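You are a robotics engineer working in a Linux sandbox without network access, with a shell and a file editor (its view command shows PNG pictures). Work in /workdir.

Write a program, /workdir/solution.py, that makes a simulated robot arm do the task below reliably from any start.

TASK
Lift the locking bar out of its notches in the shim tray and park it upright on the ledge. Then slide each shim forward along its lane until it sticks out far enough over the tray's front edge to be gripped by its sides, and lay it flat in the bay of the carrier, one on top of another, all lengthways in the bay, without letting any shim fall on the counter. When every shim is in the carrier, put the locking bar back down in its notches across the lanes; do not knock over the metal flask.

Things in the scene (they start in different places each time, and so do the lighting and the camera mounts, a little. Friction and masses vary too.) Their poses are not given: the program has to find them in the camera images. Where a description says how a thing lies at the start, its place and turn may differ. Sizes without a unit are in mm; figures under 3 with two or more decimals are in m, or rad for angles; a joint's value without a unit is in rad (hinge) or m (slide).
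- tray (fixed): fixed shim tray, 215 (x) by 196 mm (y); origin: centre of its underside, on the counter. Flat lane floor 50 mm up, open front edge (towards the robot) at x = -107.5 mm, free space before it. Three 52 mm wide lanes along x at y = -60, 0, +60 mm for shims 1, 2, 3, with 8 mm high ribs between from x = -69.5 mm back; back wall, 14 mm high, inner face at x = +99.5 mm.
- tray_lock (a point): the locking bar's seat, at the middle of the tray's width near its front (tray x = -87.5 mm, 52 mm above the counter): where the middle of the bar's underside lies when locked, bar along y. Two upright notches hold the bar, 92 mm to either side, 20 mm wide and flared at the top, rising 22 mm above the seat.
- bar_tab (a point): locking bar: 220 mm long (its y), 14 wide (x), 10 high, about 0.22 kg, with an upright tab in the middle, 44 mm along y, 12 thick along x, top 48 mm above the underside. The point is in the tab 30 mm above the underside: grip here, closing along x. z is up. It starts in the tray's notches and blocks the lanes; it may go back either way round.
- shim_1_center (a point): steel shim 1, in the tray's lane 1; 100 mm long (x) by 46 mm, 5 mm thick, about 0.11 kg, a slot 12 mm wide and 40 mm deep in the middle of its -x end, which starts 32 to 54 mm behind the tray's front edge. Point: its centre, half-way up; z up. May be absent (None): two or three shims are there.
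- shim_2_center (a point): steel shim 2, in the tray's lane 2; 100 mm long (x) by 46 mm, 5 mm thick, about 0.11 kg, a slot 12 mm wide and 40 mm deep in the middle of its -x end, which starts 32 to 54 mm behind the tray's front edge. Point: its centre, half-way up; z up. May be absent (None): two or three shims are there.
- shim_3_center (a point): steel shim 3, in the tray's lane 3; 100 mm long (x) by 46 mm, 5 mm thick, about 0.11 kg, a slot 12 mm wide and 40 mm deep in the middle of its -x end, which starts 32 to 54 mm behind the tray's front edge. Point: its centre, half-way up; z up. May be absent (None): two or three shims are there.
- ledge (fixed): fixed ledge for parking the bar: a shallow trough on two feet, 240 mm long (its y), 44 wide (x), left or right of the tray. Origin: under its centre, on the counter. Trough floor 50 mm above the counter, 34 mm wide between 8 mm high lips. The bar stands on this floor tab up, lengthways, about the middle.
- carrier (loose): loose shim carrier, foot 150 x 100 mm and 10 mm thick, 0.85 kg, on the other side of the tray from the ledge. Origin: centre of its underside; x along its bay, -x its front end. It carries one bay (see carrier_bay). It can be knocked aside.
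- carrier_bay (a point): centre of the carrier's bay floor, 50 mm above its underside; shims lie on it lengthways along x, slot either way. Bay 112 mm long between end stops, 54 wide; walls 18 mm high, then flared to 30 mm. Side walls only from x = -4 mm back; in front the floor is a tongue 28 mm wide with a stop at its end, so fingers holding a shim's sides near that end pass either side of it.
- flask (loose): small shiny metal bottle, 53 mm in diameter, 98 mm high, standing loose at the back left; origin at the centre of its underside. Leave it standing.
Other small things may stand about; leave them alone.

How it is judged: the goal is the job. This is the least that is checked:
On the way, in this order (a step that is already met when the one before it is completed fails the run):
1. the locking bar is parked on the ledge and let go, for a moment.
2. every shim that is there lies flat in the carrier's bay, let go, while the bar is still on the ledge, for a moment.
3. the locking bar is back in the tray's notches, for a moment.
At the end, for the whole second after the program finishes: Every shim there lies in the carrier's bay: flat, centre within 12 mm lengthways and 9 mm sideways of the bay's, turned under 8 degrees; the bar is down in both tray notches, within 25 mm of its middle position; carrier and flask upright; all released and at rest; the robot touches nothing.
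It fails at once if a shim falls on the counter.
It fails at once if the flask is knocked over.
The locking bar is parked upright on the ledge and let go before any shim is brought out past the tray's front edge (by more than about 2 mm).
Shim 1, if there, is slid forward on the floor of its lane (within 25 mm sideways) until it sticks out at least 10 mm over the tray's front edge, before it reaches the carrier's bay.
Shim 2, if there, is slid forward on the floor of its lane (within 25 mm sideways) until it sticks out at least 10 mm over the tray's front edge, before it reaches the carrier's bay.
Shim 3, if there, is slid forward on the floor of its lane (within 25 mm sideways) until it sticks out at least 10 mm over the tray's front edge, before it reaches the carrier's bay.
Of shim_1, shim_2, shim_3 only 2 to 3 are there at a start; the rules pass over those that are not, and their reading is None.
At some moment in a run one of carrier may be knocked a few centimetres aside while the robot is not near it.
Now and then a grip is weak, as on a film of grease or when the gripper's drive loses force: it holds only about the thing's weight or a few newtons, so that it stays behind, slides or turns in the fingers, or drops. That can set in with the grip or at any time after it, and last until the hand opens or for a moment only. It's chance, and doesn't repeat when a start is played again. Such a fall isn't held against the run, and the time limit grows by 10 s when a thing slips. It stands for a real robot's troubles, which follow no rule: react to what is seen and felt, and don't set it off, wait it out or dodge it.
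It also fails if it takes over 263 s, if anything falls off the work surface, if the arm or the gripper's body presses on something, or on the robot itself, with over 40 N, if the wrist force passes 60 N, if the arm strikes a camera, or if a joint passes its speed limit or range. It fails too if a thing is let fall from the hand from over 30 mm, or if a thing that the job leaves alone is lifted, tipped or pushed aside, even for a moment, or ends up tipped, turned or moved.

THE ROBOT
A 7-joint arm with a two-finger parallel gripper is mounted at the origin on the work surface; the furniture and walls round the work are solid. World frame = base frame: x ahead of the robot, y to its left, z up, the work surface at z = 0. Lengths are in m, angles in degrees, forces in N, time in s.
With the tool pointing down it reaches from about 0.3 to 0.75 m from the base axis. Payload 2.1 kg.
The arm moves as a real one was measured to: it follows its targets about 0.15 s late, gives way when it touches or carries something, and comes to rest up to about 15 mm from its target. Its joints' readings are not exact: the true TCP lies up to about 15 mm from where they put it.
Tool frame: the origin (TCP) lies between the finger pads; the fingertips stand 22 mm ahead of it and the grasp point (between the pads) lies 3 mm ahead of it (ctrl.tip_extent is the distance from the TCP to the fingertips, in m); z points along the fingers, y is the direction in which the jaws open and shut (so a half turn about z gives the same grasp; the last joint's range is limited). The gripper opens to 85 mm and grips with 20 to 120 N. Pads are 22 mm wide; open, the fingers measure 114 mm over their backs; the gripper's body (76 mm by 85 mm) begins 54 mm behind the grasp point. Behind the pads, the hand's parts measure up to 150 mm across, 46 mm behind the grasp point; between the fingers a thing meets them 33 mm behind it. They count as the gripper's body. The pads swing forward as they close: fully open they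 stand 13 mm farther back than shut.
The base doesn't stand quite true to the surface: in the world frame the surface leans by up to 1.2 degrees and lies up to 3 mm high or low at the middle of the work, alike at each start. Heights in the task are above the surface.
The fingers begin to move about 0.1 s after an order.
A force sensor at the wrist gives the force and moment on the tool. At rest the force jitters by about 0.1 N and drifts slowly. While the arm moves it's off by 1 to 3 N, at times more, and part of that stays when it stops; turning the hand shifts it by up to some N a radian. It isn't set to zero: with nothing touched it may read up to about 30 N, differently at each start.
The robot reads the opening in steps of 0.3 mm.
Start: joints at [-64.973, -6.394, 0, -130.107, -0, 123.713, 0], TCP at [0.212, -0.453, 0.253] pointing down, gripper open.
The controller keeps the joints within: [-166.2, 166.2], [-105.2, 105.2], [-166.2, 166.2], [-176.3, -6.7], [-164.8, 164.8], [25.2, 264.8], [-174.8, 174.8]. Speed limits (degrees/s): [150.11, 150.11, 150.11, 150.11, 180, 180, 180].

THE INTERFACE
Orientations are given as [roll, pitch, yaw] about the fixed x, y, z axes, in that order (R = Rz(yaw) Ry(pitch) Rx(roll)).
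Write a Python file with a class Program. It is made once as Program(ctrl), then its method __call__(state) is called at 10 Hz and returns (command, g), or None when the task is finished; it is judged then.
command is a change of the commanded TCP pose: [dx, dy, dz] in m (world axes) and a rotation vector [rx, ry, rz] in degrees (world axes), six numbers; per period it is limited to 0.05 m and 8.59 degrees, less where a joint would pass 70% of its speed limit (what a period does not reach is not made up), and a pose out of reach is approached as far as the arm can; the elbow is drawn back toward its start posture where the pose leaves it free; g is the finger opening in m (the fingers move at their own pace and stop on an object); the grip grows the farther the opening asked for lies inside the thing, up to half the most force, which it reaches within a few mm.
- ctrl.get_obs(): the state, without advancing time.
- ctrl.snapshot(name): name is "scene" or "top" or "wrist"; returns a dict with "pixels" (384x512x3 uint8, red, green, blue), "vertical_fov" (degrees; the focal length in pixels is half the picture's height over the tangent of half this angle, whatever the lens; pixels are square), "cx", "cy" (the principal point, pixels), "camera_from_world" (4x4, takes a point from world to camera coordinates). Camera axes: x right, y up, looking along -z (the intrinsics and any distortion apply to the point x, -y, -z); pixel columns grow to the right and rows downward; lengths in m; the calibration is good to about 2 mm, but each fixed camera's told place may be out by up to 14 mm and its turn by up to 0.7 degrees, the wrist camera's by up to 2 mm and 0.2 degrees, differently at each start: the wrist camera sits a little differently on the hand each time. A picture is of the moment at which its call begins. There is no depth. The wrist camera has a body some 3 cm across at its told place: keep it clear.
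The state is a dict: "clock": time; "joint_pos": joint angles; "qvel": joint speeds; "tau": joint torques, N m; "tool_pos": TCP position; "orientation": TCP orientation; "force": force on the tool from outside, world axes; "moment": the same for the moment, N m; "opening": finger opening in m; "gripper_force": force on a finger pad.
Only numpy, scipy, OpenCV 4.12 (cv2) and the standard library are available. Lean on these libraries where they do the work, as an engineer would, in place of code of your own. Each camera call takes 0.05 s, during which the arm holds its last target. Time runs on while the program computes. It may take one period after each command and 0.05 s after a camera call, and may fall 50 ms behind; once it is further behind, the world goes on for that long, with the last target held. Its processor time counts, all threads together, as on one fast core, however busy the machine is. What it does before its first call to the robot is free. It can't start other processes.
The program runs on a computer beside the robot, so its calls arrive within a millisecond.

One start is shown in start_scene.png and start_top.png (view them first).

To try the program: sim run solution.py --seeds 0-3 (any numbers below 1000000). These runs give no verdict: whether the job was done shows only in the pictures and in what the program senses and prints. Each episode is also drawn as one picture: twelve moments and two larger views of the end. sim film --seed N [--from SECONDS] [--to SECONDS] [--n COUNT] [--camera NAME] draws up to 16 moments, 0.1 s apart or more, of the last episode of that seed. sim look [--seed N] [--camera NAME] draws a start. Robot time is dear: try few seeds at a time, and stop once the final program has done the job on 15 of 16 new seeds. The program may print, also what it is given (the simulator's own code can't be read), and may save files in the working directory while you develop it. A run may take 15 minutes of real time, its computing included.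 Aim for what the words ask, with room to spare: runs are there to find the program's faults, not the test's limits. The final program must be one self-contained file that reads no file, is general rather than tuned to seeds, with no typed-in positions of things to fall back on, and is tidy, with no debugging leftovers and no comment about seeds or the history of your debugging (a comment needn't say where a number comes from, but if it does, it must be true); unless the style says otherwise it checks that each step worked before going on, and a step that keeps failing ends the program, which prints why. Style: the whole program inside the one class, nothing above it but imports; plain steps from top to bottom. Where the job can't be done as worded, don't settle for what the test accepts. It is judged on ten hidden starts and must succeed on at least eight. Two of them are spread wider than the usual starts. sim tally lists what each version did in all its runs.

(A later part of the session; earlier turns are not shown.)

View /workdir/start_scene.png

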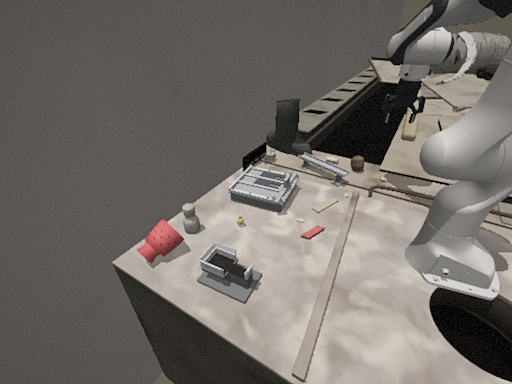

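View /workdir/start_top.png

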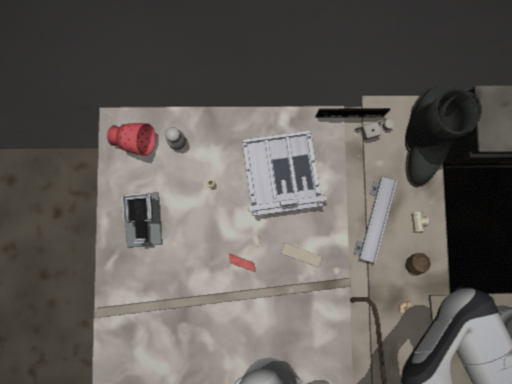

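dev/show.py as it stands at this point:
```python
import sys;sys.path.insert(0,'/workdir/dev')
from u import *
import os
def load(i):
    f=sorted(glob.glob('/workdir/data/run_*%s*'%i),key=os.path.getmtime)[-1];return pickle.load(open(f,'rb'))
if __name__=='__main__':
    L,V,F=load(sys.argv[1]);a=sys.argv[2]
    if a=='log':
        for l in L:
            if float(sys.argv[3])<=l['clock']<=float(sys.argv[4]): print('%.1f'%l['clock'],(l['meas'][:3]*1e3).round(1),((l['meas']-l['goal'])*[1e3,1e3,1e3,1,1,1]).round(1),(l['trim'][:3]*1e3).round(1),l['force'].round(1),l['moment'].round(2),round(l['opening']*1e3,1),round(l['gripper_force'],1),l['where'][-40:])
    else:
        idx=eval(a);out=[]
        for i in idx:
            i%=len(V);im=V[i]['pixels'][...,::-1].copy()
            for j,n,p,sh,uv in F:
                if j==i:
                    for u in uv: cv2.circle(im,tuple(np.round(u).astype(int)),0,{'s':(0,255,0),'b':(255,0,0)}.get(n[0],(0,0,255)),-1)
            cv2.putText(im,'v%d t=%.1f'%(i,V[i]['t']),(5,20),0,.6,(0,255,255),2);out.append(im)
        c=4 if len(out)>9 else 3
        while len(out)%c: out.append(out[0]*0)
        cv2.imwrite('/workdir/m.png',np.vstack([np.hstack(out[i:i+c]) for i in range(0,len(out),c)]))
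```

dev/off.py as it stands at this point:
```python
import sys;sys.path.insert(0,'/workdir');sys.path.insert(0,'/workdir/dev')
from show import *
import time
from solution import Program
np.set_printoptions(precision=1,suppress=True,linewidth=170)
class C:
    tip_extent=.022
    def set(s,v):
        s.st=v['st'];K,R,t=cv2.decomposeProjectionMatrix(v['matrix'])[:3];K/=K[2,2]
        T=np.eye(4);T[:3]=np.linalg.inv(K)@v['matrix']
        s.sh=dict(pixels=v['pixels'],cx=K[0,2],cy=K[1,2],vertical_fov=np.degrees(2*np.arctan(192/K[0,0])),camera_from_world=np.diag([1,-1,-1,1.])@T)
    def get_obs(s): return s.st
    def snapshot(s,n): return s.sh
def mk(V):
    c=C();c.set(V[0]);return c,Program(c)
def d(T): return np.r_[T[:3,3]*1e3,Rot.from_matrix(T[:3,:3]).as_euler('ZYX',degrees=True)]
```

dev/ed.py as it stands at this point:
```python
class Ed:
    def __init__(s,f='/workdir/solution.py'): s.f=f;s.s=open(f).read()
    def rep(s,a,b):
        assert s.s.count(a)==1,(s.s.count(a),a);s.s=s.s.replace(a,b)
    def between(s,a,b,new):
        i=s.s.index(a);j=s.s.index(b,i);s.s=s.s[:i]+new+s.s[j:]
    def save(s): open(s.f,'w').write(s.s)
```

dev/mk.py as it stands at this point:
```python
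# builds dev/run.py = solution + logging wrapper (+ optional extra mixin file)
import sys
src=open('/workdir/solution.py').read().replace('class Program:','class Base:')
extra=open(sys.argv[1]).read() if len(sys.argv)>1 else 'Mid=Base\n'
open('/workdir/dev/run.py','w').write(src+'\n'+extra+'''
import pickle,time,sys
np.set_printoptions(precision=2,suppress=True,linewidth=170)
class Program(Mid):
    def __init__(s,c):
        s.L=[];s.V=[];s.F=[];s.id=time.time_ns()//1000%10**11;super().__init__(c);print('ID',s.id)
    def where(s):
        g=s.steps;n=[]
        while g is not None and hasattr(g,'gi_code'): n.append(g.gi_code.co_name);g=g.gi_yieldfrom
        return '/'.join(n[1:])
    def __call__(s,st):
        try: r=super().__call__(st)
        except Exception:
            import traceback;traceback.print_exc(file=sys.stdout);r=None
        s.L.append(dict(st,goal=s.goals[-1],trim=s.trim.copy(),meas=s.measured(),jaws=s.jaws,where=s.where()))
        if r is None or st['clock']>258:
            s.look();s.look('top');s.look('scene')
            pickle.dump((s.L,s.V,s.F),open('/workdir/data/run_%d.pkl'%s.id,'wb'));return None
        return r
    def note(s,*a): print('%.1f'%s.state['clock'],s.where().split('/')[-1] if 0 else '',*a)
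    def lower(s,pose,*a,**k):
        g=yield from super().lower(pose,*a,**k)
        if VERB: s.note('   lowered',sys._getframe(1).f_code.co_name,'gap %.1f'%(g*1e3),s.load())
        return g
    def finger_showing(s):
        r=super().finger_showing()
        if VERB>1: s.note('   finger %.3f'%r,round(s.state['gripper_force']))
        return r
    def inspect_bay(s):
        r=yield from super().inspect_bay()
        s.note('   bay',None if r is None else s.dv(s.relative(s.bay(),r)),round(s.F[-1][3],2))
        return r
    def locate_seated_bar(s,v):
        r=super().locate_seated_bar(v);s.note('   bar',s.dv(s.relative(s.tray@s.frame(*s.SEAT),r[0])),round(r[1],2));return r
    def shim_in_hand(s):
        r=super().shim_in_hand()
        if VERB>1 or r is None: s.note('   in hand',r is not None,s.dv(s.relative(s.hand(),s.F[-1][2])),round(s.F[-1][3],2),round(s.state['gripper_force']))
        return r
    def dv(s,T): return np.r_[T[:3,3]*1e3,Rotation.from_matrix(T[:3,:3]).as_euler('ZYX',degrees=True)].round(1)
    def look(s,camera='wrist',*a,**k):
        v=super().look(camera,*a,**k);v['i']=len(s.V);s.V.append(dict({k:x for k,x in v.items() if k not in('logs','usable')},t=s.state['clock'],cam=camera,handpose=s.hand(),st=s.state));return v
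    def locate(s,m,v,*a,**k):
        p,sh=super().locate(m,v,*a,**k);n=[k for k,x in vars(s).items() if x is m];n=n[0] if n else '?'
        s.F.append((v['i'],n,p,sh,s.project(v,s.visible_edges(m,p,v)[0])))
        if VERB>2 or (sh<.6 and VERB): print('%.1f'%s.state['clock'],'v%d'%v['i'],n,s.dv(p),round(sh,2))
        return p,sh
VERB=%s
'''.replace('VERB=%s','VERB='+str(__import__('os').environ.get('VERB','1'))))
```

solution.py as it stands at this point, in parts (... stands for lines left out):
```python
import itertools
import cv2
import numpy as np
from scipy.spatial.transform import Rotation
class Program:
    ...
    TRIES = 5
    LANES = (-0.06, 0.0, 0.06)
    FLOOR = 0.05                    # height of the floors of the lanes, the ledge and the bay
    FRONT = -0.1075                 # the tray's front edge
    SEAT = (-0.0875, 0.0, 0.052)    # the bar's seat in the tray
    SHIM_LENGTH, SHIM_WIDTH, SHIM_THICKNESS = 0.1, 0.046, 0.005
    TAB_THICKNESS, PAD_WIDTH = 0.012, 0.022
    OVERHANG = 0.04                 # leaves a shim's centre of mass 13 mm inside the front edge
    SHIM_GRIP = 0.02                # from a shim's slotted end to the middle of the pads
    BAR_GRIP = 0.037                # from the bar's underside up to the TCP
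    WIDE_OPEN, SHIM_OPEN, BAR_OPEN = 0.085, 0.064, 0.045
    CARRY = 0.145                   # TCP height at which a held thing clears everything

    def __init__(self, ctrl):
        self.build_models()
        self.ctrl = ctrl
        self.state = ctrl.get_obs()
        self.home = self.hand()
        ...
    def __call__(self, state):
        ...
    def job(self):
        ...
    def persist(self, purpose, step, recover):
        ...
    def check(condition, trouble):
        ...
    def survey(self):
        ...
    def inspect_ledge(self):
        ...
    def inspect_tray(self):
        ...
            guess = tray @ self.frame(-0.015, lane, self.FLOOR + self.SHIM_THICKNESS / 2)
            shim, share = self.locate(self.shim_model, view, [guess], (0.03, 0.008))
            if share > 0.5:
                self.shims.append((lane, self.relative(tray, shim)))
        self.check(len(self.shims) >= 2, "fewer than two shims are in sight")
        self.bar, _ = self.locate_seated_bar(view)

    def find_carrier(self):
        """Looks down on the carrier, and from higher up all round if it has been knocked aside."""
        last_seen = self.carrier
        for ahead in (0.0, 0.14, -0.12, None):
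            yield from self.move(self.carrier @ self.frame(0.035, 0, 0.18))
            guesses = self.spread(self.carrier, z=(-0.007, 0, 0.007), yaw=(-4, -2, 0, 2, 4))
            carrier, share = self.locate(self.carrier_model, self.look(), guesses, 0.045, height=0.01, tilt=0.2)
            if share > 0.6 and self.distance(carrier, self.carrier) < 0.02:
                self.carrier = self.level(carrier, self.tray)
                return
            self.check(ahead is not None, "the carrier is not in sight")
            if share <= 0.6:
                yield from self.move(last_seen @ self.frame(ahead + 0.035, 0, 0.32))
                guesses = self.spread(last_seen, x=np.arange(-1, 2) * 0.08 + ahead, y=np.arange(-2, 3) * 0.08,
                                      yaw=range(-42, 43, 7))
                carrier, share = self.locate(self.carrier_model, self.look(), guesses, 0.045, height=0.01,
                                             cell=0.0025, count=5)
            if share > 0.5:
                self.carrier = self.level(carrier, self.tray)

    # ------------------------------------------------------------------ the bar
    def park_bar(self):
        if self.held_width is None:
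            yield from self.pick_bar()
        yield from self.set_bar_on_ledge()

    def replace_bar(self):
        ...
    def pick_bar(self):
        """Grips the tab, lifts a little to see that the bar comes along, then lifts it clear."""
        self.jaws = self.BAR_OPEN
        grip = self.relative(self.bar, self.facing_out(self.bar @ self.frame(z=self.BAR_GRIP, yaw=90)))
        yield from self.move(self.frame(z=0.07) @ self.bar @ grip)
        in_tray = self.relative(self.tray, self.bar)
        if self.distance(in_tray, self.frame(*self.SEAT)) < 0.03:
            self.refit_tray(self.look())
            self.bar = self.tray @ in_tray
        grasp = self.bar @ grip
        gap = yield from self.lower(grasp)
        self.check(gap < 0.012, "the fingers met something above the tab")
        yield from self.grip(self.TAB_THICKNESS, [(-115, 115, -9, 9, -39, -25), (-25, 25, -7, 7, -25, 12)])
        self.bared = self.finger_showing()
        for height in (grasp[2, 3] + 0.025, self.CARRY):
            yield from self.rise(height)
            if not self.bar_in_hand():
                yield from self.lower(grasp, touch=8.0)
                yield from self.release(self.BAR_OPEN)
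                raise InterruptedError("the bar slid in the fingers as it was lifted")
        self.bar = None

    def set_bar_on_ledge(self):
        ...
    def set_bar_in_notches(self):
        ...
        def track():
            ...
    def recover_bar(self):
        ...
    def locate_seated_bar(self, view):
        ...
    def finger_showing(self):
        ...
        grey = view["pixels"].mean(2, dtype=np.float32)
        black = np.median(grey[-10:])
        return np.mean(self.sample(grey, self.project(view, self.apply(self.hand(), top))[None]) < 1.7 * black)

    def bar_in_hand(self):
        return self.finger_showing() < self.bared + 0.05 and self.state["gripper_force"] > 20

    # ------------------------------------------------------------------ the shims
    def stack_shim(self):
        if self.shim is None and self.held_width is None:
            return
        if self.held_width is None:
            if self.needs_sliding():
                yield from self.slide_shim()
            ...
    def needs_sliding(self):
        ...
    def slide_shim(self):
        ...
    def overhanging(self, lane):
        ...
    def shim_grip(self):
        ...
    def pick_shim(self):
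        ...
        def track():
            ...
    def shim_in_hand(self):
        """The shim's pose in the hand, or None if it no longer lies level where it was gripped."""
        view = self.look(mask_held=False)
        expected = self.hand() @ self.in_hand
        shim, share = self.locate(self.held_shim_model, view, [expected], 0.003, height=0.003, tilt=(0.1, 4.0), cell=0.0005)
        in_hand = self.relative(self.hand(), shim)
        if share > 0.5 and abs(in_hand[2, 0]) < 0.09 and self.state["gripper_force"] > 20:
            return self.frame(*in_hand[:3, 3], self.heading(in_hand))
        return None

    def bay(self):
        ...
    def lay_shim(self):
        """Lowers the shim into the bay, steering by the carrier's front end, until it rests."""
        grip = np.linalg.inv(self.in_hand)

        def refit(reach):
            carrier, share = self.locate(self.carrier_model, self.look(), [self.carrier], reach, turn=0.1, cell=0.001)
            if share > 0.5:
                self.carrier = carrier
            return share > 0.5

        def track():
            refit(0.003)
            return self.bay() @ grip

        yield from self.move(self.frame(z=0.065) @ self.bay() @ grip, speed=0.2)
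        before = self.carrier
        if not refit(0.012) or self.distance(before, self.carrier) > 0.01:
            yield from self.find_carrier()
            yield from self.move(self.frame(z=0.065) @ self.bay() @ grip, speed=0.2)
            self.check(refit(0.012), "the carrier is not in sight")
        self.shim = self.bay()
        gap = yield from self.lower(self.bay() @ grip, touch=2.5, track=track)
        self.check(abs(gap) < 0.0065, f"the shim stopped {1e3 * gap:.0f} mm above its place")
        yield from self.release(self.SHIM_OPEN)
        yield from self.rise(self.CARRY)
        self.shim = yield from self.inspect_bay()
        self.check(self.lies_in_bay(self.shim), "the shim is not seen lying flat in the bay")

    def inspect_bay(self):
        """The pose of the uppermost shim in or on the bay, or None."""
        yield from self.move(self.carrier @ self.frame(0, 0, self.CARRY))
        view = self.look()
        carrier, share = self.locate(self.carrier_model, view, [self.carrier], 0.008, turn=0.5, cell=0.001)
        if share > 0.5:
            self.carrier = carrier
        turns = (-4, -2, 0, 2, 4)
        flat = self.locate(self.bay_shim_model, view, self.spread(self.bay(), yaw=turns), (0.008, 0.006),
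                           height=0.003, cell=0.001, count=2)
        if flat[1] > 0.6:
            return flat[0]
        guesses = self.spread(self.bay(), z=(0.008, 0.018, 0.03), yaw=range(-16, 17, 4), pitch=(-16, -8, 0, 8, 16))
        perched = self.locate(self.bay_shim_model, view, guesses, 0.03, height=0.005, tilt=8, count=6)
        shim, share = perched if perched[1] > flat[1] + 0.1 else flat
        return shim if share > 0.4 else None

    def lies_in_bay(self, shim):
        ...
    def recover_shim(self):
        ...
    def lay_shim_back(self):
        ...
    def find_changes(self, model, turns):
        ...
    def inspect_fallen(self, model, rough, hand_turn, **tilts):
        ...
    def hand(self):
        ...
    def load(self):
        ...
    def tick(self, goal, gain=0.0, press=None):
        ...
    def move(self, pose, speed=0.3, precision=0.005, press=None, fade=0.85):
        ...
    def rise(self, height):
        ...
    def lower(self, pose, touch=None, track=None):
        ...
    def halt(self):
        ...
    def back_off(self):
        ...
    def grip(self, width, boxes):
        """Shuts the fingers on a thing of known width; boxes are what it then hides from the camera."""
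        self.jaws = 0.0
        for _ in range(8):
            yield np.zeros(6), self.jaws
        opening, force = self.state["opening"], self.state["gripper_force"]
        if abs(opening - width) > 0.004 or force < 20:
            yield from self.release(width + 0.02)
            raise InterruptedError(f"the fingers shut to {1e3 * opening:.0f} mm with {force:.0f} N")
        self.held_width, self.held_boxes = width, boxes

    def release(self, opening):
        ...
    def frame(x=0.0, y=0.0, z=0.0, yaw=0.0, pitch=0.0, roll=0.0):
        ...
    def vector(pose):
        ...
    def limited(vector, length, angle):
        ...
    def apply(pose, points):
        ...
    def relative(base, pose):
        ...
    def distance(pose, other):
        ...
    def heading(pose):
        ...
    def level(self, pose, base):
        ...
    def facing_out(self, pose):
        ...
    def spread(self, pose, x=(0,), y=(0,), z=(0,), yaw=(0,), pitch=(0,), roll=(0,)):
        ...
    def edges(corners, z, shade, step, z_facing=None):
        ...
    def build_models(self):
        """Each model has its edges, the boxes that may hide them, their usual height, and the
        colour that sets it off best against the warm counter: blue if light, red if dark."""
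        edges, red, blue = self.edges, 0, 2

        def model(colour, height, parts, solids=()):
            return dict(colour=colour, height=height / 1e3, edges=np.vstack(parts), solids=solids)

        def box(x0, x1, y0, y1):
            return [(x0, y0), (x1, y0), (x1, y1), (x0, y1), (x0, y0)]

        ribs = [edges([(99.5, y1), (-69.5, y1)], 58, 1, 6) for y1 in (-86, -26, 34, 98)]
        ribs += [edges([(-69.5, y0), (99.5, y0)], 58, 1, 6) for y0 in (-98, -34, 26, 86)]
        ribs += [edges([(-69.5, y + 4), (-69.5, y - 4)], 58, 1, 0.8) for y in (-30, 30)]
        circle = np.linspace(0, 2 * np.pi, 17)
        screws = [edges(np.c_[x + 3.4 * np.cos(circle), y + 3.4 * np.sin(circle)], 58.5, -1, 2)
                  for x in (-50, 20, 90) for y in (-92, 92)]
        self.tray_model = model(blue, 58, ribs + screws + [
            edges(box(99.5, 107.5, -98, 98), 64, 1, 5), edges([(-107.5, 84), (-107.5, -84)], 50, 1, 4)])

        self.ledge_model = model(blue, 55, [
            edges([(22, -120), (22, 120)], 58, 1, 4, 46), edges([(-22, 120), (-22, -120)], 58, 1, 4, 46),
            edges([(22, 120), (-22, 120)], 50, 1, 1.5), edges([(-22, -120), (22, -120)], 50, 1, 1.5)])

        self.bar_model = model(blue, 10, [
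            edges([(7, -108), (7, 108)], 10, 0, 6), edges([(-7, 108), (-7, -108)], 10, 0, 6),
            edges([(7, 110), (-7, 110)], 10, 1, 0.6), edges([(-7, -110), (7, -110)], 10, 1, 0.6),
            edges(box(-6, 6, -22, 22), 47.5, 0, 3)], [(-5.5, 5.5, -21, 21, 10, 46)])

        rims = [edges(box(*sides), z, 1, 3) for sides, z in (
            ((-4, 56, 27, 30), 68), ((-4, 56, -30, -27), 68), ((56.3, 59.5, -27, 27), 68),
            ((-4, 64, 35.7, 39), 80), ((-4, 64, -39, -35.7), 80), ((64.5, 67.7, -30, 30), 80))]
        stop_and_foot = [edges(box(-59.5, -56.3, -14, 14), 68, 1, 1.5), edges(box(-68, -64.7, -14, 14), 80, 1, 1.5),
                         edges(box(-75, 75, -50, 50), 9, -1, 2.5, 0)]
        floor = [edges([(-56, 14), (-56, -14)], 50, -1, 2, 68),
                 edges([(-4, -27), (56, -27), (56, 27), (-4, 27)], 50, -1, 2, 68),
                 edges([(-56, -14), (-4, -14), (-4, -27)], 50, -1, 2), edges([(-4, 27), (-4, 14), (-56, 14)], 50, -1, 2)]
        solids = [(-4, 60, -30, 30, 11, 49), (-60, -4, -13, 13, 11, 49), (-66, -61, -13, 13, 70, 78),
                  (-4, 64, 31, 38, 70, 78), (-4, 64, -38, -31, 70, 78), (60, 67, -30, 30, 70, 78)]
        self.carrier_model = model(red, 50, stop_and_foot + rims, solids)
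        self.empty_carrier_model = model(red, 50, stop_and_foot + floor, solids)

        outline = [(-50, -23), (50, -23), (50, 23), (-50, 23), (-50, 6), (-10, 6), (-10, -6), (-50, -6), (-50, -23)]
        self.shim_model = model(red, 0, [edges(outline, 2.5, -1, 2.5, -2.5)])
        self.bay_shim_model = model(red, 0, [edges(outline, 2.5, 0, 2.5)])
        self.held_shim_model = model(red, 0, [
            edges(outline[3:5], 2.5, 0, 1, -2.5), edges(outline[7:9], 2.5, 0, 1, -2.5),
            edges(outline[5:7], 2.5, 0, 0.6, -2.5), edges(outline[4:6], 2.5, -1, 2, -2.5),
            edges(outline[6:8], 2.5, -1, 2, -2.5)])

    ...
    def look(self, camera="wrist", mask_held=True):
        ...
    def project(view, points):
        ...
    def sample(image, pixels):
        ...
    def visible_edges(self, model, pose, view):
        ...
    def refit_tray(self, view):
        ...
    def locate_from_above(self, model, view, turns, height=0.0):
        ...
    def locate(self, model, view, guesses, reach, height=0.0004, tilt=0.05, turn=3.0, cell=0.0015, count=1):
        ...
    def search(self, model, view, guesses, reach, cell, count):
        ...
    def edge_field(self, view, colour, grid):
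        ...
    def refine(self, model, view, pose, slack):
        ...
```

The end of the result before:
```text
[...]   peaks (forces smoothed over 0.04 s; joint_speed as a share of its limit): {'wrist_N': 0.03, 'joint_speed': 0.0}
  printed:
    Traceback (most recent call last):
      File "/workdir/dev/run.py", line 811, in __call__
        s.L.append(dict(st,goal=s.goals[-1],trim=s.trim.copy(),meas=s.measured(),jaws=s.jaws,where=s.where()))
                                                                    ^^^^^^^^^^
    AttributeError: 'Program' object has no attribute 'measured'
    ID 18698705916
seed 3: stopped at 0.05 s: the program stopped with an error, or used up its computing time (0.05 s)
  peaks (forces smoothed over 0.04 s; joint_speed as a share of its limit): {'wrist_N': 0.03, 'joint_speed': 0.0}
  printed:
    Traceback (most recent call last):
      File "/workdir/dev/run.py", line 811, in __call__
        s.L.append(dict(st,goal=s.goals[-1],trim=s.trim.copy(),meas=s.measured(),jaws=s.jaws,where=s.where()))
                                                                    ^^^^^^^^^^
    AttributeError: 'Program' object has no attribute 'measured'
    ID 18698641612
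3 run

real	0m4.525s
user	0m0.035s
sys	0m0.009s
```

```bash
cd /workdir; sed -i 's/meas=s.measured()/meas=s.vector(s.hand())/' dev/mk.py; wc -l solution.py; VERB=2 python3 dev/mk.py; time sim run dev/run.py --seeds 1-3
```

```text
794 solution.py
seed 1: ran (102.23 s, 2.73 s of it while the program computed)
  peaks (forces smoothed over 0.04 s; joint_speed as a share of its limit): {'wrist_N': 6.47, 'joint_speed': 0.42}
  printed:
    ID 18708585828
    6.6 v2 shim_model [598.3  27.7  56.2   8.1   0.1  -1.4] 0.33
    6.6     bar [-0.1  6.   0.1  0.1 -0.  -0. ] 0.67
    12.9     lowered pick_bar gap 1.7 [-0.03  0.26  0.21]
    13.8     finger 0.307 60
    14.3     finger 0.309 60
    14.9     finger 0.307 60
    18.0     finger 0.311 59
    21.1     lowered set_bar_on_ledge gap 3.2 [0.36 0.32 2.97]
    28.2     lowered slide_shim gap 2.0 [-2.13  0.41  4.91]
    41.5     lowered pick_shim gap 1.4 [-0.18 -0.04  0.19]
    42.9     in hand True [ 30.7  -0.2 -16.2   1.5   0.3  -0. ] 0.98 61
    43.7     in hand True [ 30.3  -0.1 -15.6   1.5   0.7  -0. ] 0.98 61
    45.9 v18 carrier_model [520.7 217.9   0.4  19.9   0.3  -1.3] 0.2
    53.4     lowered lay_shim gap 3.8 [-2.32 -0.91  5.26]
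    55.9     bay [ 0.9 -1.3  1.7 -0.  -0.   0. ] 0.97
    60.9     lowered slide_shim gap 1.5 [-1.07 -0.26  3.65]
    72.0     lowered pick_shim gap 1.7 [0.09 0.01 0.14]
    73.4     in hand True [ 30.4  -0.1 -16.2   1.7   1.   -0. ] 0.98 61
    74.1     in hand True [ 29.8  -0.5 -15.    0.9   0.5  -0. ] 0.98 61
    78.9     lowered lay_shim gap 4.9 [-1.08 -0.29  3.32]
    81.3     bay [ 0.8 -0.5  1.5  0.7 -0.   0. ] 0.98
    88.0     lowered pick_bar gap 2.1 [0.09 0.12 0.2 ]
    88.8     finger 0.267 27
    89.3     finger 0.267 26
    90.0     finger 0.267 26
    92.9     finger 0.254 26
    97.0     lowered set_bar_in_notches gap -2.3 [-0.86  0.21  4.64]
    100.7     bar [ 0.1 -5.9 -0.2 -0.  -0.   0. ] 0.81
    Done at 101 s: 2 shims stacked, bar back in its notches
seed 2: ran (132.97 s, 4.77 s of it while the program computed)
  peaks (forces smoothed over 0.04 s; joint_speed as a share of its limit): {'wrist_N': 7.38, 'joint_speed': 0.37}
  printed:
    ID 18708753555
    6.6     bar [-0.8  4.2  0.  -0.  -0.  -0. ] 0.83
    13.0     lowered pick_bar gap 1.5 [0.03 0.09 0.23]
    13.8     finger 0.157 60
    14.4     finger 0.144 59
    15.0     finger 0.157 59
    17.6     finger 0.270 59
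    21.3     lowered set_bar_on_ledge gap 2.6 [-0.84  0.35  9.32]
    28.0     lowered slide_shim gap 2.0 [-1.02  0.48  2.54]
    39.9     lowered pick_shim gap 1.5 [-0.33  0.26 -0.04]
    41.3     in hand True [ 29.8   0.6 -16.5   0.1   0.3  -0. ] 0.98 61
    42.1     in hand True [ 29.3   0.9 -15.7   0.2   0.8  -0. ] 0.98 61
    48.4     lowered lay_shim gap 4.3 [-0.75 -0.31  2.51]
    50.9     bay [ 2.1 -0.5  1.1 -0.3 -0.   0. ] 0.98
    56.3     lowered slide_shim gap 1.8 [-0.73  0.08  2.77]
    62.0 v24 carrier_model [530.3 219.6  -0.2 -36.8  -0.8  -1.1] 0.1
    63.6 v25 carrier_model [608.2 153.1   3.5 -35.3  -0.8  -1.2] 0.42
    66.1 v26 carrier_model [539.3 224.   -9.2 -32.1  -0.8  -1.2] 0.08
    76.4     lowered pick_shim gap 1.5 [ 0.03  0.11 -0.2 ]
    77.8     in hand True [ 30.    0.7 -16.7   0.1   0.9  -0. ] 0.98 61
    78.5     in hand True [ 29.5   1.1 -15.5   0.6   0.3  -0. ] 0.97 61
    83.9     lowered lay_shim gap 5.7 [-1.13 -0.46  2.74]
    86.3     bay [ 1.8 -0.9  1.3 -0.3 -0.   0. ] 1.0
    91.0     lowered slide_shim gap 2.0 [-1.16  0.34  3.24]
    102.8     lowered pick_shim gap 1.5 [-0.11 -0.16 -0.11]
    104.2     in hand True [ 29.6   0.6 -16.3   0.1   0.3  -0. ] 0.98 61
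    105.0     in hand True [ 28.9   1.  -15.1   0.5   0.1  -0. ] 0.99 61
    110.1     lowered lay_shim gap 5.9 [-1.17 -0.09  2.75]
    112.4     bay [ 1.4 -0.7  1.8  0.2 -0.   0. ] 0.99
    118.8     lowered pick_bar gap 2.2 [0.31 0.31 0.1 ]
    119.6     finger 0.243 59
    120.2     finger 0.244 59
    120.8     finger 0.243 59
    123.6     finger 0.144 58
    127.8     lowered set_bar_in_notches gap -1.8 [-0.69  0.18  4.48]
    131.5     bar [ 1.1  1.2 -0.1 -0.1 -0.  -0. ] 0.94
    Done at 131 s: 3 shims stacked, bar back in its notches
seed 3: ran (111.92 s, 3.42 s of it while the program computed)
  peaks (forces smoothed over 0.04 s; joint_speed as a share of its limit): {'wrist_N': 5.32, 'joint_speed': 0.51}
  printed:
    ID 18708921379
    6.2 v2 shim_model [543.3 -43.3  56.4   2.   -0.1  -1.5] 0.34
    6.2     bar [ 0.5 -0.4 -0.   0.1  0.   0. ] 0.67
    12.5     lowered pick_bar gap 1.7 [-0.1  -0.15  0.03]
    13.3     finger 0.289 61
    13.9     finger 0.291 60
    14.5     finger 0.289 60
    16.9     finger 0.307 60
    19.9     lowered set_bar_on_ledge gap 2.1 [-0.34 -0.03  2.61]
    26.8     lowered slide_shim gap 1.0 [-1.77 -0.1   3.31]
    40.4     lowered pick_shim gap 1.8 [-0.41 -0.14 -0.15]
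    41.8     in hand True [ 29.    0.6 -15.2   0.2   1.1  -0. ] 0.99 61
    42.5     in hand True [ 28.7   0.6 -14.8  -0.    1.6  -0. ] 0.99 61
    46.4 v17 carrier_model [409.1 376.8  -0.8  11.8   0.2  -1.5] 0.32
    48.8 v19 carrier_model [368.8 366.9 -11.6  12.3   0.1  -1.5] 0.54
    50.8 v20 carrier_model [512.  525.6  -1.9  -0.   -0.1  -1.5] 0.13
    58.8     lowered lay_shim gap 3.8 [-1.16 -0.55  2.95]
    61.3     bay [ 0.5 -0.4  1.5  0.3 -0.  -0. ] 0.91
    67.0     lowered slide_shim gap 0.8 [-2.38  0.18  7.23]
    79.5     lowered pick_shim gap 2.2 [-0.12 -0.23  0.2 ]
    80.9     in hand True [ 28.3   0.7 -15.1   0.5   0.8   0. ] 0.99 61
    81.6     in hand True [ 28.1   0.8 -14.8   0.4   1.    0. ] 0.98 61
    88.1     lowered lay_shim gap 4.8 [-0.66 -0.61  2.63]
    90.5     bay [ 0.  -0.9  3.3  0.  -0.   0. ] 0.9
    98.0     lowered pick_bar gap 2.1 [0.4  0.23 0.25]
    98.8     finger 0.280 60
    99.3     finger 0.280 59
    100.0     finger 0.274 59
    102.5     finger 0.270 59
    106.7     lowered set_bar_in_notches gap -1.9 [-0.73  0.12  4.61]
    110.4 v52 bar_model [490.2 -38.1  56.2   2.   -0.1  -1.5] 0.5
    110.4     bar [ 0.1  2.5  0.  -0.  -0.   0. ] 0.5
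    Done at 110 s: 2 shims stacked, bar back in its notches
seed 1 drawn, picture: /workdir/pics/film_13_1.png
seed 2 drawn, picture: /workdir/pics/film_13_2.png
seed 3 drawn, picture: /workdir/pics/film_13_3.png
3 run

real	3m25.772s
user	0m0.027s
sys	0m0.013s
```

```bash
cd /workdir; python3 dev/show.py 18708921379 "[9,10,17,18,19,21]"; cp m.png m1.png; cd dev; cat > o2.py <<'E'
from off import *
out=[]
for id in ('18708753555','18708585828'):
  L,V,F=load(id);c,P=mk(V);r=[]
  for i,v in enumerate(V):
    if v['cam']=='wrist' and .009<v['st']['opening']<.014 and len(r)<7:
        c.set(v);w=P.look();im=cv2.resize((255*(v['pixels'][200:384,160:270,::-1]/255.)**.7).astype(np.uint8),None,fx=2.5,fy=2.5)
        for x,y in((-8,-8),(-8,8),(8,8),(8,-8)):
            u=P.project(w,P.apply(P.hand(),np.array([x,y,11])/1e3));cv2.circle(im,tuple(((u-[160,200])*2.5).astype(int)),2,(0,0,255),-1)
        r.append(im);print(np.median(v['pixels'][-10:].mean(2)),v['pixels'][285,185:240:2].mean(1).astype(int))
  out.append(np.hstack(r))
cv2.imwrite('../m.png',np.vstack(out))
E
python3 o2.py; grep -c "def " ../solution.py; grep "def " ../solution.py | sort | uniq -d
```

View /workdir/m1.png

View /workdir/m.png

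```text
32.0 [ 40  82 120 123 120  73  83  62 100 155 212 217 220 224 228 232 234 237 239 240 241 241 232 171  39  52 120 118]
31.333333333333332 [ 38  80 118 120 144  87  57  50 107 182 208 215 217 222 225 229 232 235 237 238 239 239 229 168  39  50 117 115]
29.666666666666668 [ 34  75 110 150 198 103  77  57 102 172 196 204 207 212 216 221 225 228 230 232 234 233 221 158  35  48 110 110]
29.666666666666668 [ 36  76 113 114 113  58  35  29  67 106 111 112 110 110 111 112 112 113 115 114 113 115 109  88  34  49 112 109]
30.666666666666668 [ 38  86 118 117 115  51  36  42 105 112 114 113 115 114 115 115 116 117 116 117 116 115 110  90  40  50 114 115]
30.333333333333332 [ 37  85 115 114 114  51  36  41 102 108 114 112 112 113 114 115 114 115 116 114 115 114 109  91  37  50 113 113]
30.0 [ 38  85 115 114 114  50  37  40 101 108 111 111 111 111 113 112 113 114 112 114 114 112 107  87  40  47 112 110]
36.666666666666664 [132 132 118  48  42  34  83 120 121 120 120 120 122 122 124 123 123 122 123 125 121  65  43  87 123  73  44  38]
36.666666666666664 [131 133 118  46  43  32  81 120 121 120 120 122 123 123 124 123 122 122 123 125 121  62  42  87 124  74  40  38]
36.333333333333336 [132 132 118  47  40  33  81 119 120 120 118 120 121 123 123 121 121 121 121 124 121  65  41  88 121  72  41  38]
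34.666666666666664 [123 124 111  43  40  29  71 113 114 114 113 115 116 116 117 116 115 115 115 117 116  62  39  82 115  67  39  36]
35.666666666666664 [127 126  92  39  39  57 112 117 118 115 116 119 120 120 120 118 119 118 120 120 118  98  43  54 121  85  48  37]
35.0 [125 126  89  40  37  57 111 116 115 114 115 117 118 119 118 117 117 118 118 120 116  97  40  55 120  83  46  37]
34.333333333333336 [122 122  88  38  35  54 109 112 113 112 114 114 113 116 114 113 114 114 116 116 114  94  40  50 117  82  45  35]
71
        def track():
```

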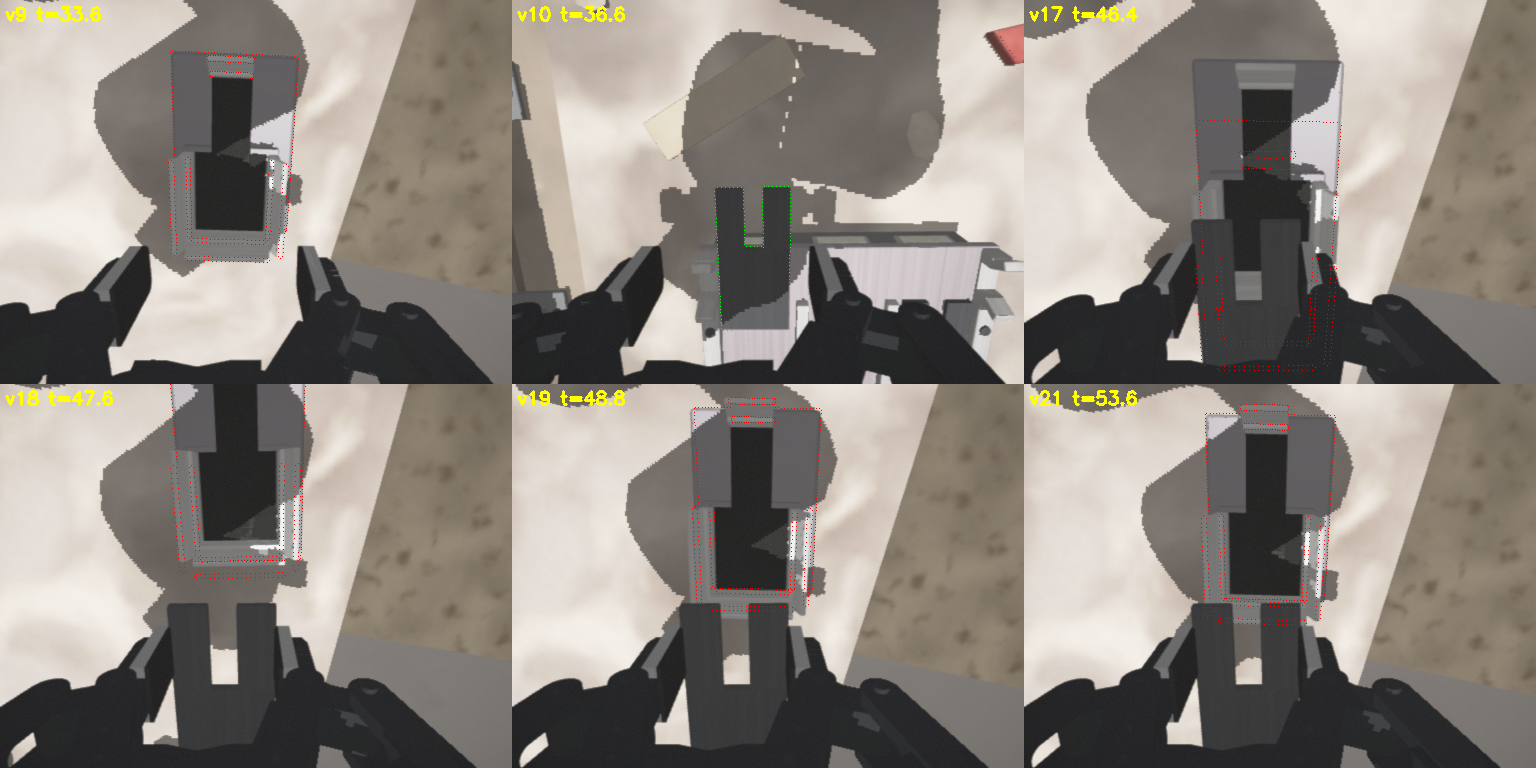

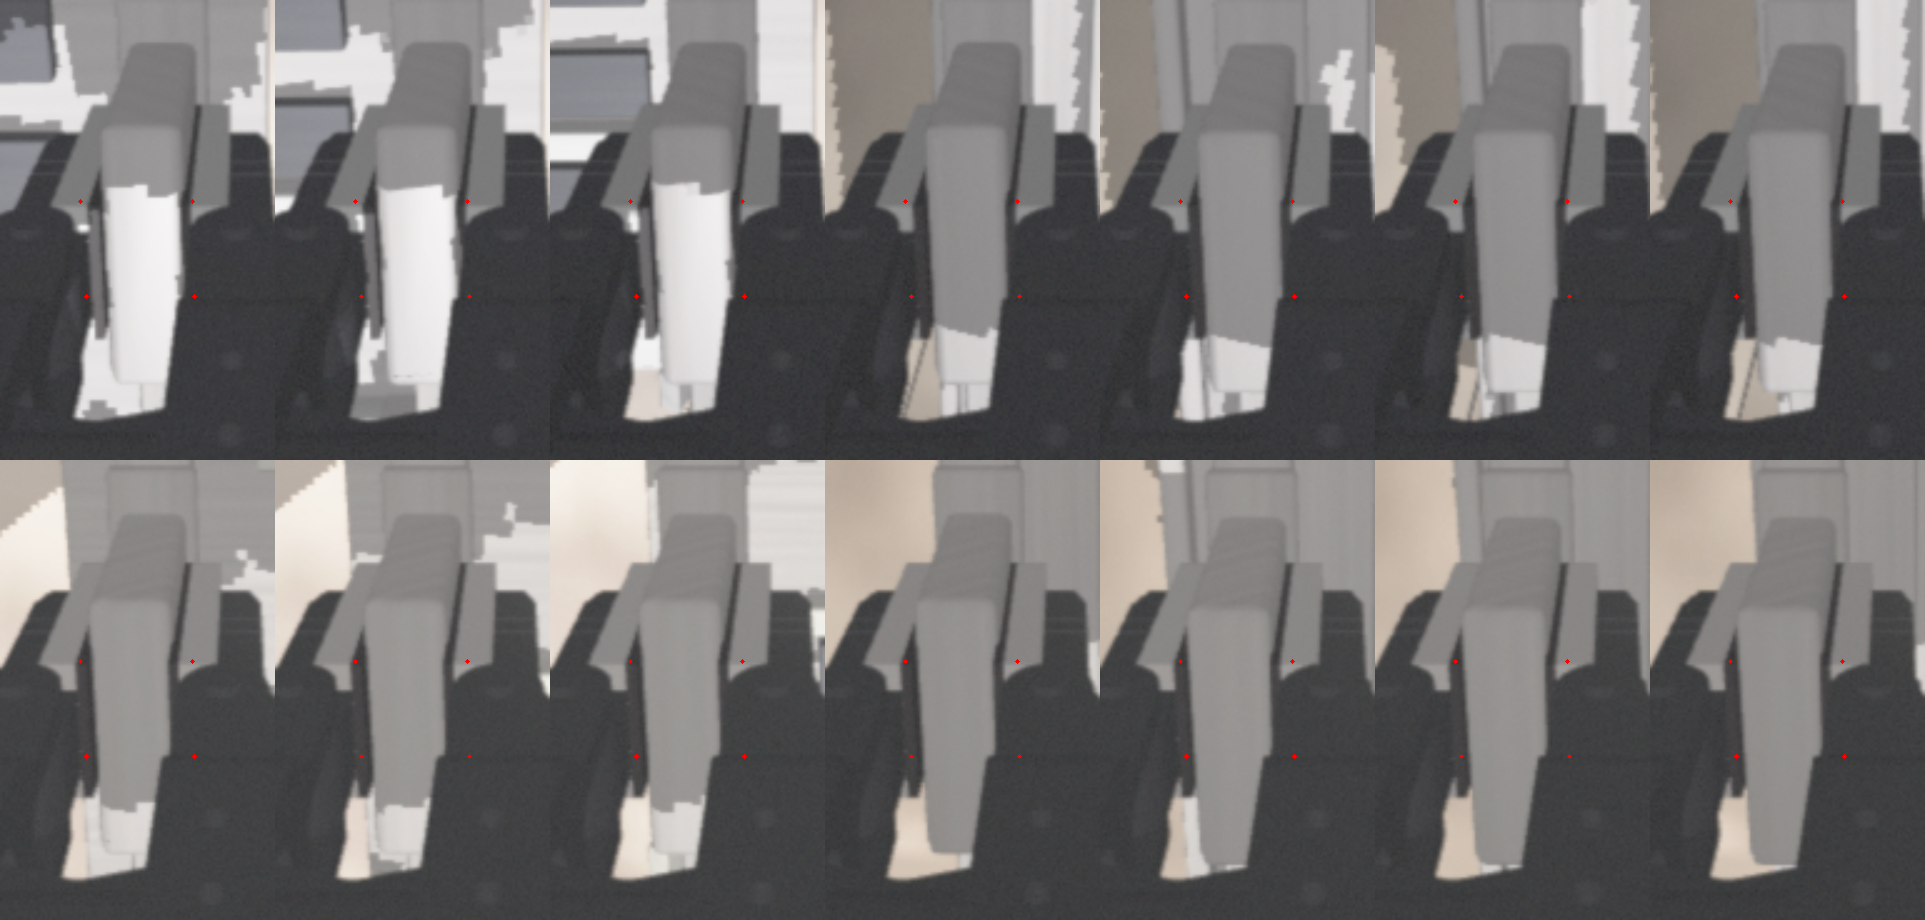

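```bash
cd /workdir; python3 - <<'E'
import sys;sys.path.insert(0,'dev')
from ed import Ed
e=Ed()
e.between('    def finger_showing','    # ------------------------------------------------------------------ the shims','''    def tab_edge(self):
        """How far from the jaws' middle the tab's top seems to end against the black finger beyond
        it. The camera looks from one side, so this shrinks by 1 mm for every 6 the tab slides down."""
        view = self.look()
        far_side = -np.sign(self.apply(np.linalg.inv(self.hand()), view["eye"])[1])
        across = np.arange(-0.002, 0.008, 0.0001)
        top = [[(x, far_side * y, 0.048 - self.BAR_GRIP) for y in across] for x in np.linspace(-0.006, 0.006, 9)]
        profile = self.sample(view["logs"][1], self.project(view, self.apply(self.hand(), top))).mean(0)
        return across[np.argmax(profile[:-8] - profile[8:]) + 4]

    def bar_in_hand(self):
        return self.tab_edge() > self.gripped_tab_edge - 0.001 and self.state["gripper_force"] > self.FIRM

''')
e.rep('self.bared = self.finger_showing()','self.gripped_tab_edge = self.tab_edge()')
e.rep('self.state["gripper_force"] > 20:','self.state["gripper_force"] > self.FIRM:')
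e.rep('or force < 20:','or force < self.FIRM:')
e.rep('    CARRY = 0.145 ','    FIRM = 10.0                     # least pad force, in N, that counts as a grip\n    CARRY = 0.145 ')
e.rep('self.check(abs(gap) < 0.0065,','self.check(-0.005 < gap < 0.009,')
e.between('        stop_and_foot = [','        solids = [','''        stop_and_foot = [edges(box(-59.5, -56.3, -14, 14), 68, 1, 1.5), edges(box(-68, -64.7, -14, 14), 80, 1, 1.5),
                         edges(box(-75, 75, -50, 50), 9, -1, 2.5, 0)]
        walls = [edges([(-4, -27), (56, -27), (56, 27), (-4, 27)], 50, -1, 2, 68)]
        tongue = [edges([(-56, 14), (-56, -14)], 50, -1, 2, 68), edges([(-56, -14), (-4, -14), (-4, -27)], 50, -1, 2),
                  edges([(-4, 27), (-4, 14), (-56, 14)], 50, -1, 2)]
''')
e.rep('self.carrier_model = model(red, 50, stop_and_foot + rims, solids)','self.loaded_carrier_model = model(red, 50, stop_and_foot + walls + rims, solids)')
e.rep('stop_and_foot + floor, solids)','stop_and_foot + walls + tongue, solids)')
e.rep('((-4, 56, 27, 30), 68)','((-4, 56, 27, 30), 68)')
e.rep('rims = [edges(box(*sides), z, 1, 3)','rims = [edges(box(*sides), z, 1, 4)')
e.rep('carrier, share = self.locate(self.carrier_model, view, [self.carrier], 0.008','carrier, share = self.locate(self.loaded_carrier_model, view, [self.carrier], 0.008')
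e.rep('self.locate(self.carrier_model, self.look(), [self.carrier], reach','self.locate(self.carrier_model(), self.look(), [self.carrier], reach')
e.between('    def find_carrier','    # ------------------------------------------------------------------ the bar','''    def carrier_model(self):
        return self.loaded_carrier_model if self.stacked else self.empty_carrier_model

    def find_carrier(self):
        """Looks down on the carrier, and from higher up all round if it has been knocked aside."""
        last_seen = self.carrier
        for ahead in (0.0, 0.14, -0.12, None):
            for _ in range(2):
                yield from self.move(self.carrier @ self.frame(0.035, 0, 0.18))
                guesses = self.spread(self.carrier, z=(-0.004, 0, 0.004), yaw=range(-6, 7, 2))
                carrier, share = self.locate(self.carrier_model(), self.look(), guesses, 0.05, height=0.004)
                if share < 0.55:
                    break
                moved, self.carrier = self.distance(carrier, self.carrier), self.level(carrier, self.tray)
                if moved < 0.02:
                    return
            self.check(ahead is not None, "the carrier is not in sight")
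            yield from self.move(last_seen @ self.frame(ahead + 0.035, 0, 0.32))
            guesses = self.spread(last_seen, x=np.arange(-1, 2) * 0.08 + ahead, y=np.arange(-2, 3) * 0.08,
                                  yaw=range(-42, 43, 7))
            carrier, share = self.locate(self.carrier_model(), self.look(), guesses, 0.045, height=0.002,
                                         cell=0.0025, count=5)
            if share > 0.4:
                self.carrier = self.level(carrier, self.tray)

''')
e.save()
m=Ed('dev/mk.py')
m.between('    def finger_showing','    def inspect_bay','''    def tab_edge(s):
        r=super().tab_edge()
        if VERB>1: s.note('   tab %.1f'%(r*1e3),round(s.state['gripper_force']))
        return r
''')
m.rep("        try: r=super().__call__(st)","        try: r=super().__call__(st)")
m.save()
E
cat > dev/inj.py <<'E'
import os,glob,json
class Mid(Base):
    """dev only: imitates slips by overriding the finger command"""
    def __init__(s,c):
        s.plan=[]
        for f in sorted(glob.glob('/workdir/dev/q/*.json')):
            try: os.rename(f,f+'.used');s.plan=json.load(open(f+'.used'));break
            except OSError: pass
        print('PLAN',s.plan);s.n=0;s.was=False;s.t0=0;s.act=None
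        super().__init__(c)
    def __call__(s,st):
        r=super().__call__(st)
        if r is None: return r
        h=s.held_width is not None
        if h and not s.was: s.n+=1;s.t0=st['clock']
        s.was=h
        for p in s.plan:
            if h and s.act is None and p[0]==s.n and st['clock']-s.t0>=p[1]:
                s.plan.remove(p);s.act=[p,st['clock'],st['opening']];print('%.1f INJECT'%st['clock'],p,s.where(),st['tool_pos']);break
        if s.act:
            p,t,g=s.act
            if r[1]>0 or st['clock']-t>p[3]-.01: s.act=None
            else:
                r=(r[0],g+p[2]/1e3)
                if st['clock']-t<.8: print('      ',round(st['opening']*1e3,1),round(st['gripper_force'],1))
        return r
E
mkdir -p dev/q; cat > dev/q.sh <<'E'
rm -f /workdir/dev/q/*; i=0; for p in "$@"; do echo "$p" > /workdir/dev/q/$i.json; i=$((i+1)); done
E
# [grip number, delay s, extra opening mm, duration s]
sh dev/q.sh "[[2,0,1.6,9],[4,2.6,1.6,0.3]]" "[[2,2.4,6,0.3]]" "[[1,0,0.8,9],[3,5.0,6,0.3]]"
VERB=2 python3 dev/mk.py dev/inj.py; time sim run dev/run.py --seeds 5-7
```

```text
seed 5: ran (97.61 s, 8.46 s of it while the program computed)
  peaks (forces smoothed over 0.04 s; joint_speed as a share of its limit): {'wrist_N': 19.65, 'joint_speed': 0.37}
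  printed:
    PLAN [[2, 2.4, 6, 0.3]]
    ID 19004662120
    6.4 v2 shim_model [616.8  95.5  52.7  -2.5  -0.3  -1.4] 0.28
    6.4     bar [-0.9 -4.4 -0.1 -0.   0.  -0. ] 0.86
    12.8     lowered pick_bar gap 1.4 [-0.14  0.06  0.19]
    13.6     tab 4.8 60
    14.2     tab 4.8 60
    14.8     tab 4.8 60
    17.8     tab 4.8 60
    20.9     lowered set_bar_on_ledge gap 2.7 [-0.04  0.07  2.67]
    28.0     lowered slide_shim gap 3.1 [-1.35 -0.21  3.7 ]
    33.8 v9 empty_carrier_model [581.9 224.    0.4  -5.9  -0.3  -1.3] 0.4
    44.3     lowered pick_shim gap 1.4 [-0.06 -0.27 -0.06]
    45.7     in hand True [ 29.9   0.8 -17.   -0.1   0.2  -0. ] 0.98 61
    46.4     in hand True [ 29.6   0.9 -16.4   0.    0.6  -0. ] 0.98 61
    47.6 INJECT [2, 2.4, 6, 0.3] persist/stack_shim/lay_shim/move/tick [0.52 0.1  0.14]
           43.7 61.1
           43.7 61.1
           49.8 0.0
    48 s, trying to stack a shim: the fingers lost their hold
    53.0 v20 shim_model [533.4  37.2  72.3 178.1 -30.8  -1.8] 0.57
    68.8     lowered pick_shim gap 51.4 [-4.18 -2.19  7.45]
    69 s, trying to stack a shim: the fingers met something above the shim
    77.7 v31 shim_model [567.9 158.8   5.3  -4.2  -2.    9.2] 0.58
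    78.1     lowered pick_shim gap 51.7 [-3.69 -2.48  6.96]
    78 s, trying to stack a shim: the fingers met something above the shim
    87.1     lowered pick_shim gap 52.4 [-0.95 -2.14  5.18]
    87 s, trying to stack a shim: the fingers met something above the shim
    96.2     lowered pick_shim gap 53.3 [-2.22 -2.17  5.1 ]
    96 s, trying to stack a shim: the fingers met something above the shim
    Stopped at 96 s: could not stack a shim in 5 tries
seed 6: ran (104.88 s, 5.33 s of it while the program computed)
  peaks (forces smoothed over 0.04 s; joint_speed as a share of its limit): {'wrist_N': 4.91, 'joint_speed': 0.48}
  printed:
    PLAN [[2, 0, 1.6, 9], [4, 2.6, 1.6, 0.3]]
    ID 19004471210
    5.9 v2 shim_model [584.7 -63.5  57.2   5.1   0.   -1.4] 0.32
    5.9     bar [-1.  -7.9 -0.3  0.   0.   0. ] 0.91
    12.3     lowered pick_bar gap 1.6 [ 0.08 -0.13  0.22]
    13.1     tab 4.8 60
    13.7     tab 4.8 60
    14.3     tab 4.8 60
    16.9     tab 4.7 59
    20.1     lowered set_bar_on_ledge gap 1.9 [0.22 0.49 2.59]
    27.1     lowered slide_shim gap 1.0 [-1.38  0.06  4.67]
    41.1     lowered pick_shim gap 1.8 [ 0.14 -0.05 -0.41]
    41.9 INJECT [2, 0, 1.6, 9] persist/stack_shim/pick_shim/rise/move/tick [ 0.49 -0.12  0.07]
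           43.7 60.5
           43.7 60.5
           45.4 16.4
           45.4 16.3
           45.4 16.3
           45.4 16.3
    42.5     in hand True [ 29.5   0.9 -15.   -0.    0.5  -0. ] 0.98 16
           45.4 16.3
           45.4 16.3
    43.2     in hand True [ 29.1   1.1 -14.4   0.1   1.1  -0. ] 0.98 16
    50.3     lowered lay_shim gap 3.1 [-1.83 -0.9   3.3 ]
    52.8     bay [ 1.  -1.1  1.7  0.1 -0.   0. ] 1.0
    58.4     lowered slide_shim gap 0.2 [-1.4  -0.06  4.58]
    70.6     lowered pick_shim gap 2.3 [-0.28 -0.2  -0.21]
    72.0     in hand True [ 29.6   0.8 -15.3  -0.5   1.4  -0. ] 0.98 61
    72.8     in hand True [ 29.5   0.8 -14.9  -0.5   1.1  -0. ] 0.98 61
    78.9     lowered lay_shim gap 4.2 [-0.89 -0.73  2.54]
    81.3     bay [ 1.7 -1.   1.9  0.2 -0.   0. ] 0.98
    88.2     lowered pick_bar gap 2.1 [ 0.03 -0.16 -0.02]
    89.0     tab 5.0 60
    89.6     tab 5.0 59
    90.2     tab 4.9 59
    91.7 INJECT [4, 2.6, 1.6, 0.3] persist/replace_bar/set_bar_in_notches/move/tick [ 0.51 -0.14  0.14]
           11.2 58.7
           11.2 58.7
           12.9 0.0
    92 s, trying to put the bar back: the fingers lost their hold
    98.7 v43 bar_model [ 247.6 -577.5   79.4   12.1   -0.4   -8.4] 0.53
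    100.7 v44 bar_model [ 243.8 -526.    57.3   22.3    0.7   -2.2] 0.59
    102.6 v45 bar_model [ 210.3 -419.8    5.6   19.7    1.    -7.5] 0.43
    Stopped at 103 s: the bar fell and is not to be seen standing upright
seed 7: ran (134.87 s, 4.33 s of it while the program computed)
  peaks (forces smoothed over 0.04 s; joint_speed as a share of its limit): {'wrist_N': 15.47, 'joint_speed': 0.38}
  printed:
    PLAN [[1, 0, 0.8, 9], [3, 5.0, 6, 0.3]]
    ID 19004756420
    6.9 v2 shim_model [626.1  80.9  54.1   0.9  -0.3  -1.4] 0.35
    6.9     bar [ 0.5 -6.5 -0.2  0.   0.  -0. ] 0.74
    13.3     lowered pick_bar gap 1.5 [ 0.44 -0.38  0.12]
    14.1     tab 6.0 60
    14.1 INJECT [1, 0, 0.8, 9] persist/park_bar/pick_bar/rise/move/tick [0.53 0.01 0.09]
           11.2 60.0
           11.2 60.0
           11.9 0.7
           11.9 0.6
           11.9 0.6
    14.6     tab 4.3 1
           11.9 0.8
           11.9 0.6
    17.9     lowered pick_bar gap -3.6 [-3.11  0.57  8.96]
    18 s, trying to park the bar: the bar slid in the fingers as it was lifted
    24.0     lowered pick_bar gap 1.9 [-0.24 -0.16 -0.32]
    24.8     tab 5.9 60
    25.4     tab 5.9 59
    26.0     tab 5.9 59
    28.9     tab 5.9 59
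    32.0     lowered set_bar_on_ledge gap 1.8 [-0.21  0.04  2.75]
    39.1     lowered slide_shim gap 1.4 [-0.88  0.42  2.56]
    52.7     lowered pick_shim gap 1.9 [-0.07  0.12 -0.1 ]
    54.1     in hand True [ 29.    0.2 -15.2   0.7   0.3  -0. ] 0.99 61
    54.8     in hand True [ 28.6   0.4 -14.8   1.    1.2  -0. ] 0.99 61
    58.5 INJECT [3, 5.0, 6, 0.3] persist/stack_shim/lay_shim/lower/lower/tick [0.43 0.37 0.13]
           43.7 61.0
           43.7 61.0
           49.8 0.0
    59 s, trying to stack a shim: the fingers lost their hold
    76.8     lowered slide_shim gap 1.1 [-0.49 -0.16  2.86]
    89.3     lowered pick_shim gap 1.5 [0.44 0.04 0.12]
    90.7     in hand True [ 29.7   0.2 -14.8   0.8   0.3  -0. ] 0.98 61
    91.4     in hand True [ 29.2   0.5 -14.1   1.2   0.6  -0. ] 0.98 61
    97.4     lowered lay_shim gap 10.5 [-0.6  -1.32  3.27]
    97 s, trying to stack a shim: the shim stopped 10 mm above its place
    102.7     in hand True [ 28.8   0.5 -13.5   0.9   1.7   0. ] 0.98 61
    109.4     lowered lay_shim gap 10.6 [-1.32 -1.14  4.21]
    109 s, trying to stack a shim: the shim stopped 11 mm above its place
    114.7     in hand True [ 28.8   0.5 -13.6   0.9   1.6   0. ] 0.99 61
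    121.4     lowered lay_shim gap 10.7 [-0.96 -1.09  4.7 ]
    121 s, trying to stack a shim: the shim stopped 11 mm above its place
    126.7     in hand True [ 28.8   0.6 -13.6   0.9   1.7   0. ] 0.98 61
    133.4     lowered lay_shim gap 10.8 [-1.01 -0.76  4.71]
    133 s, trying to stack a shim: the shim stopped 11 mm above its place
    Stopped at 133 s: could not stack a shim in 5 tries
seed 5 drawn, picture: /workdir/pics/film_16_5.png
seed 6 drawn, picture: /workdir/pics/film_16_6.png
seed 7 drawn, picture: /workdir/pics/film_16_7.png
3 run

real	2m57.500s
user	0m0.039s
sys	0m0.007s
```

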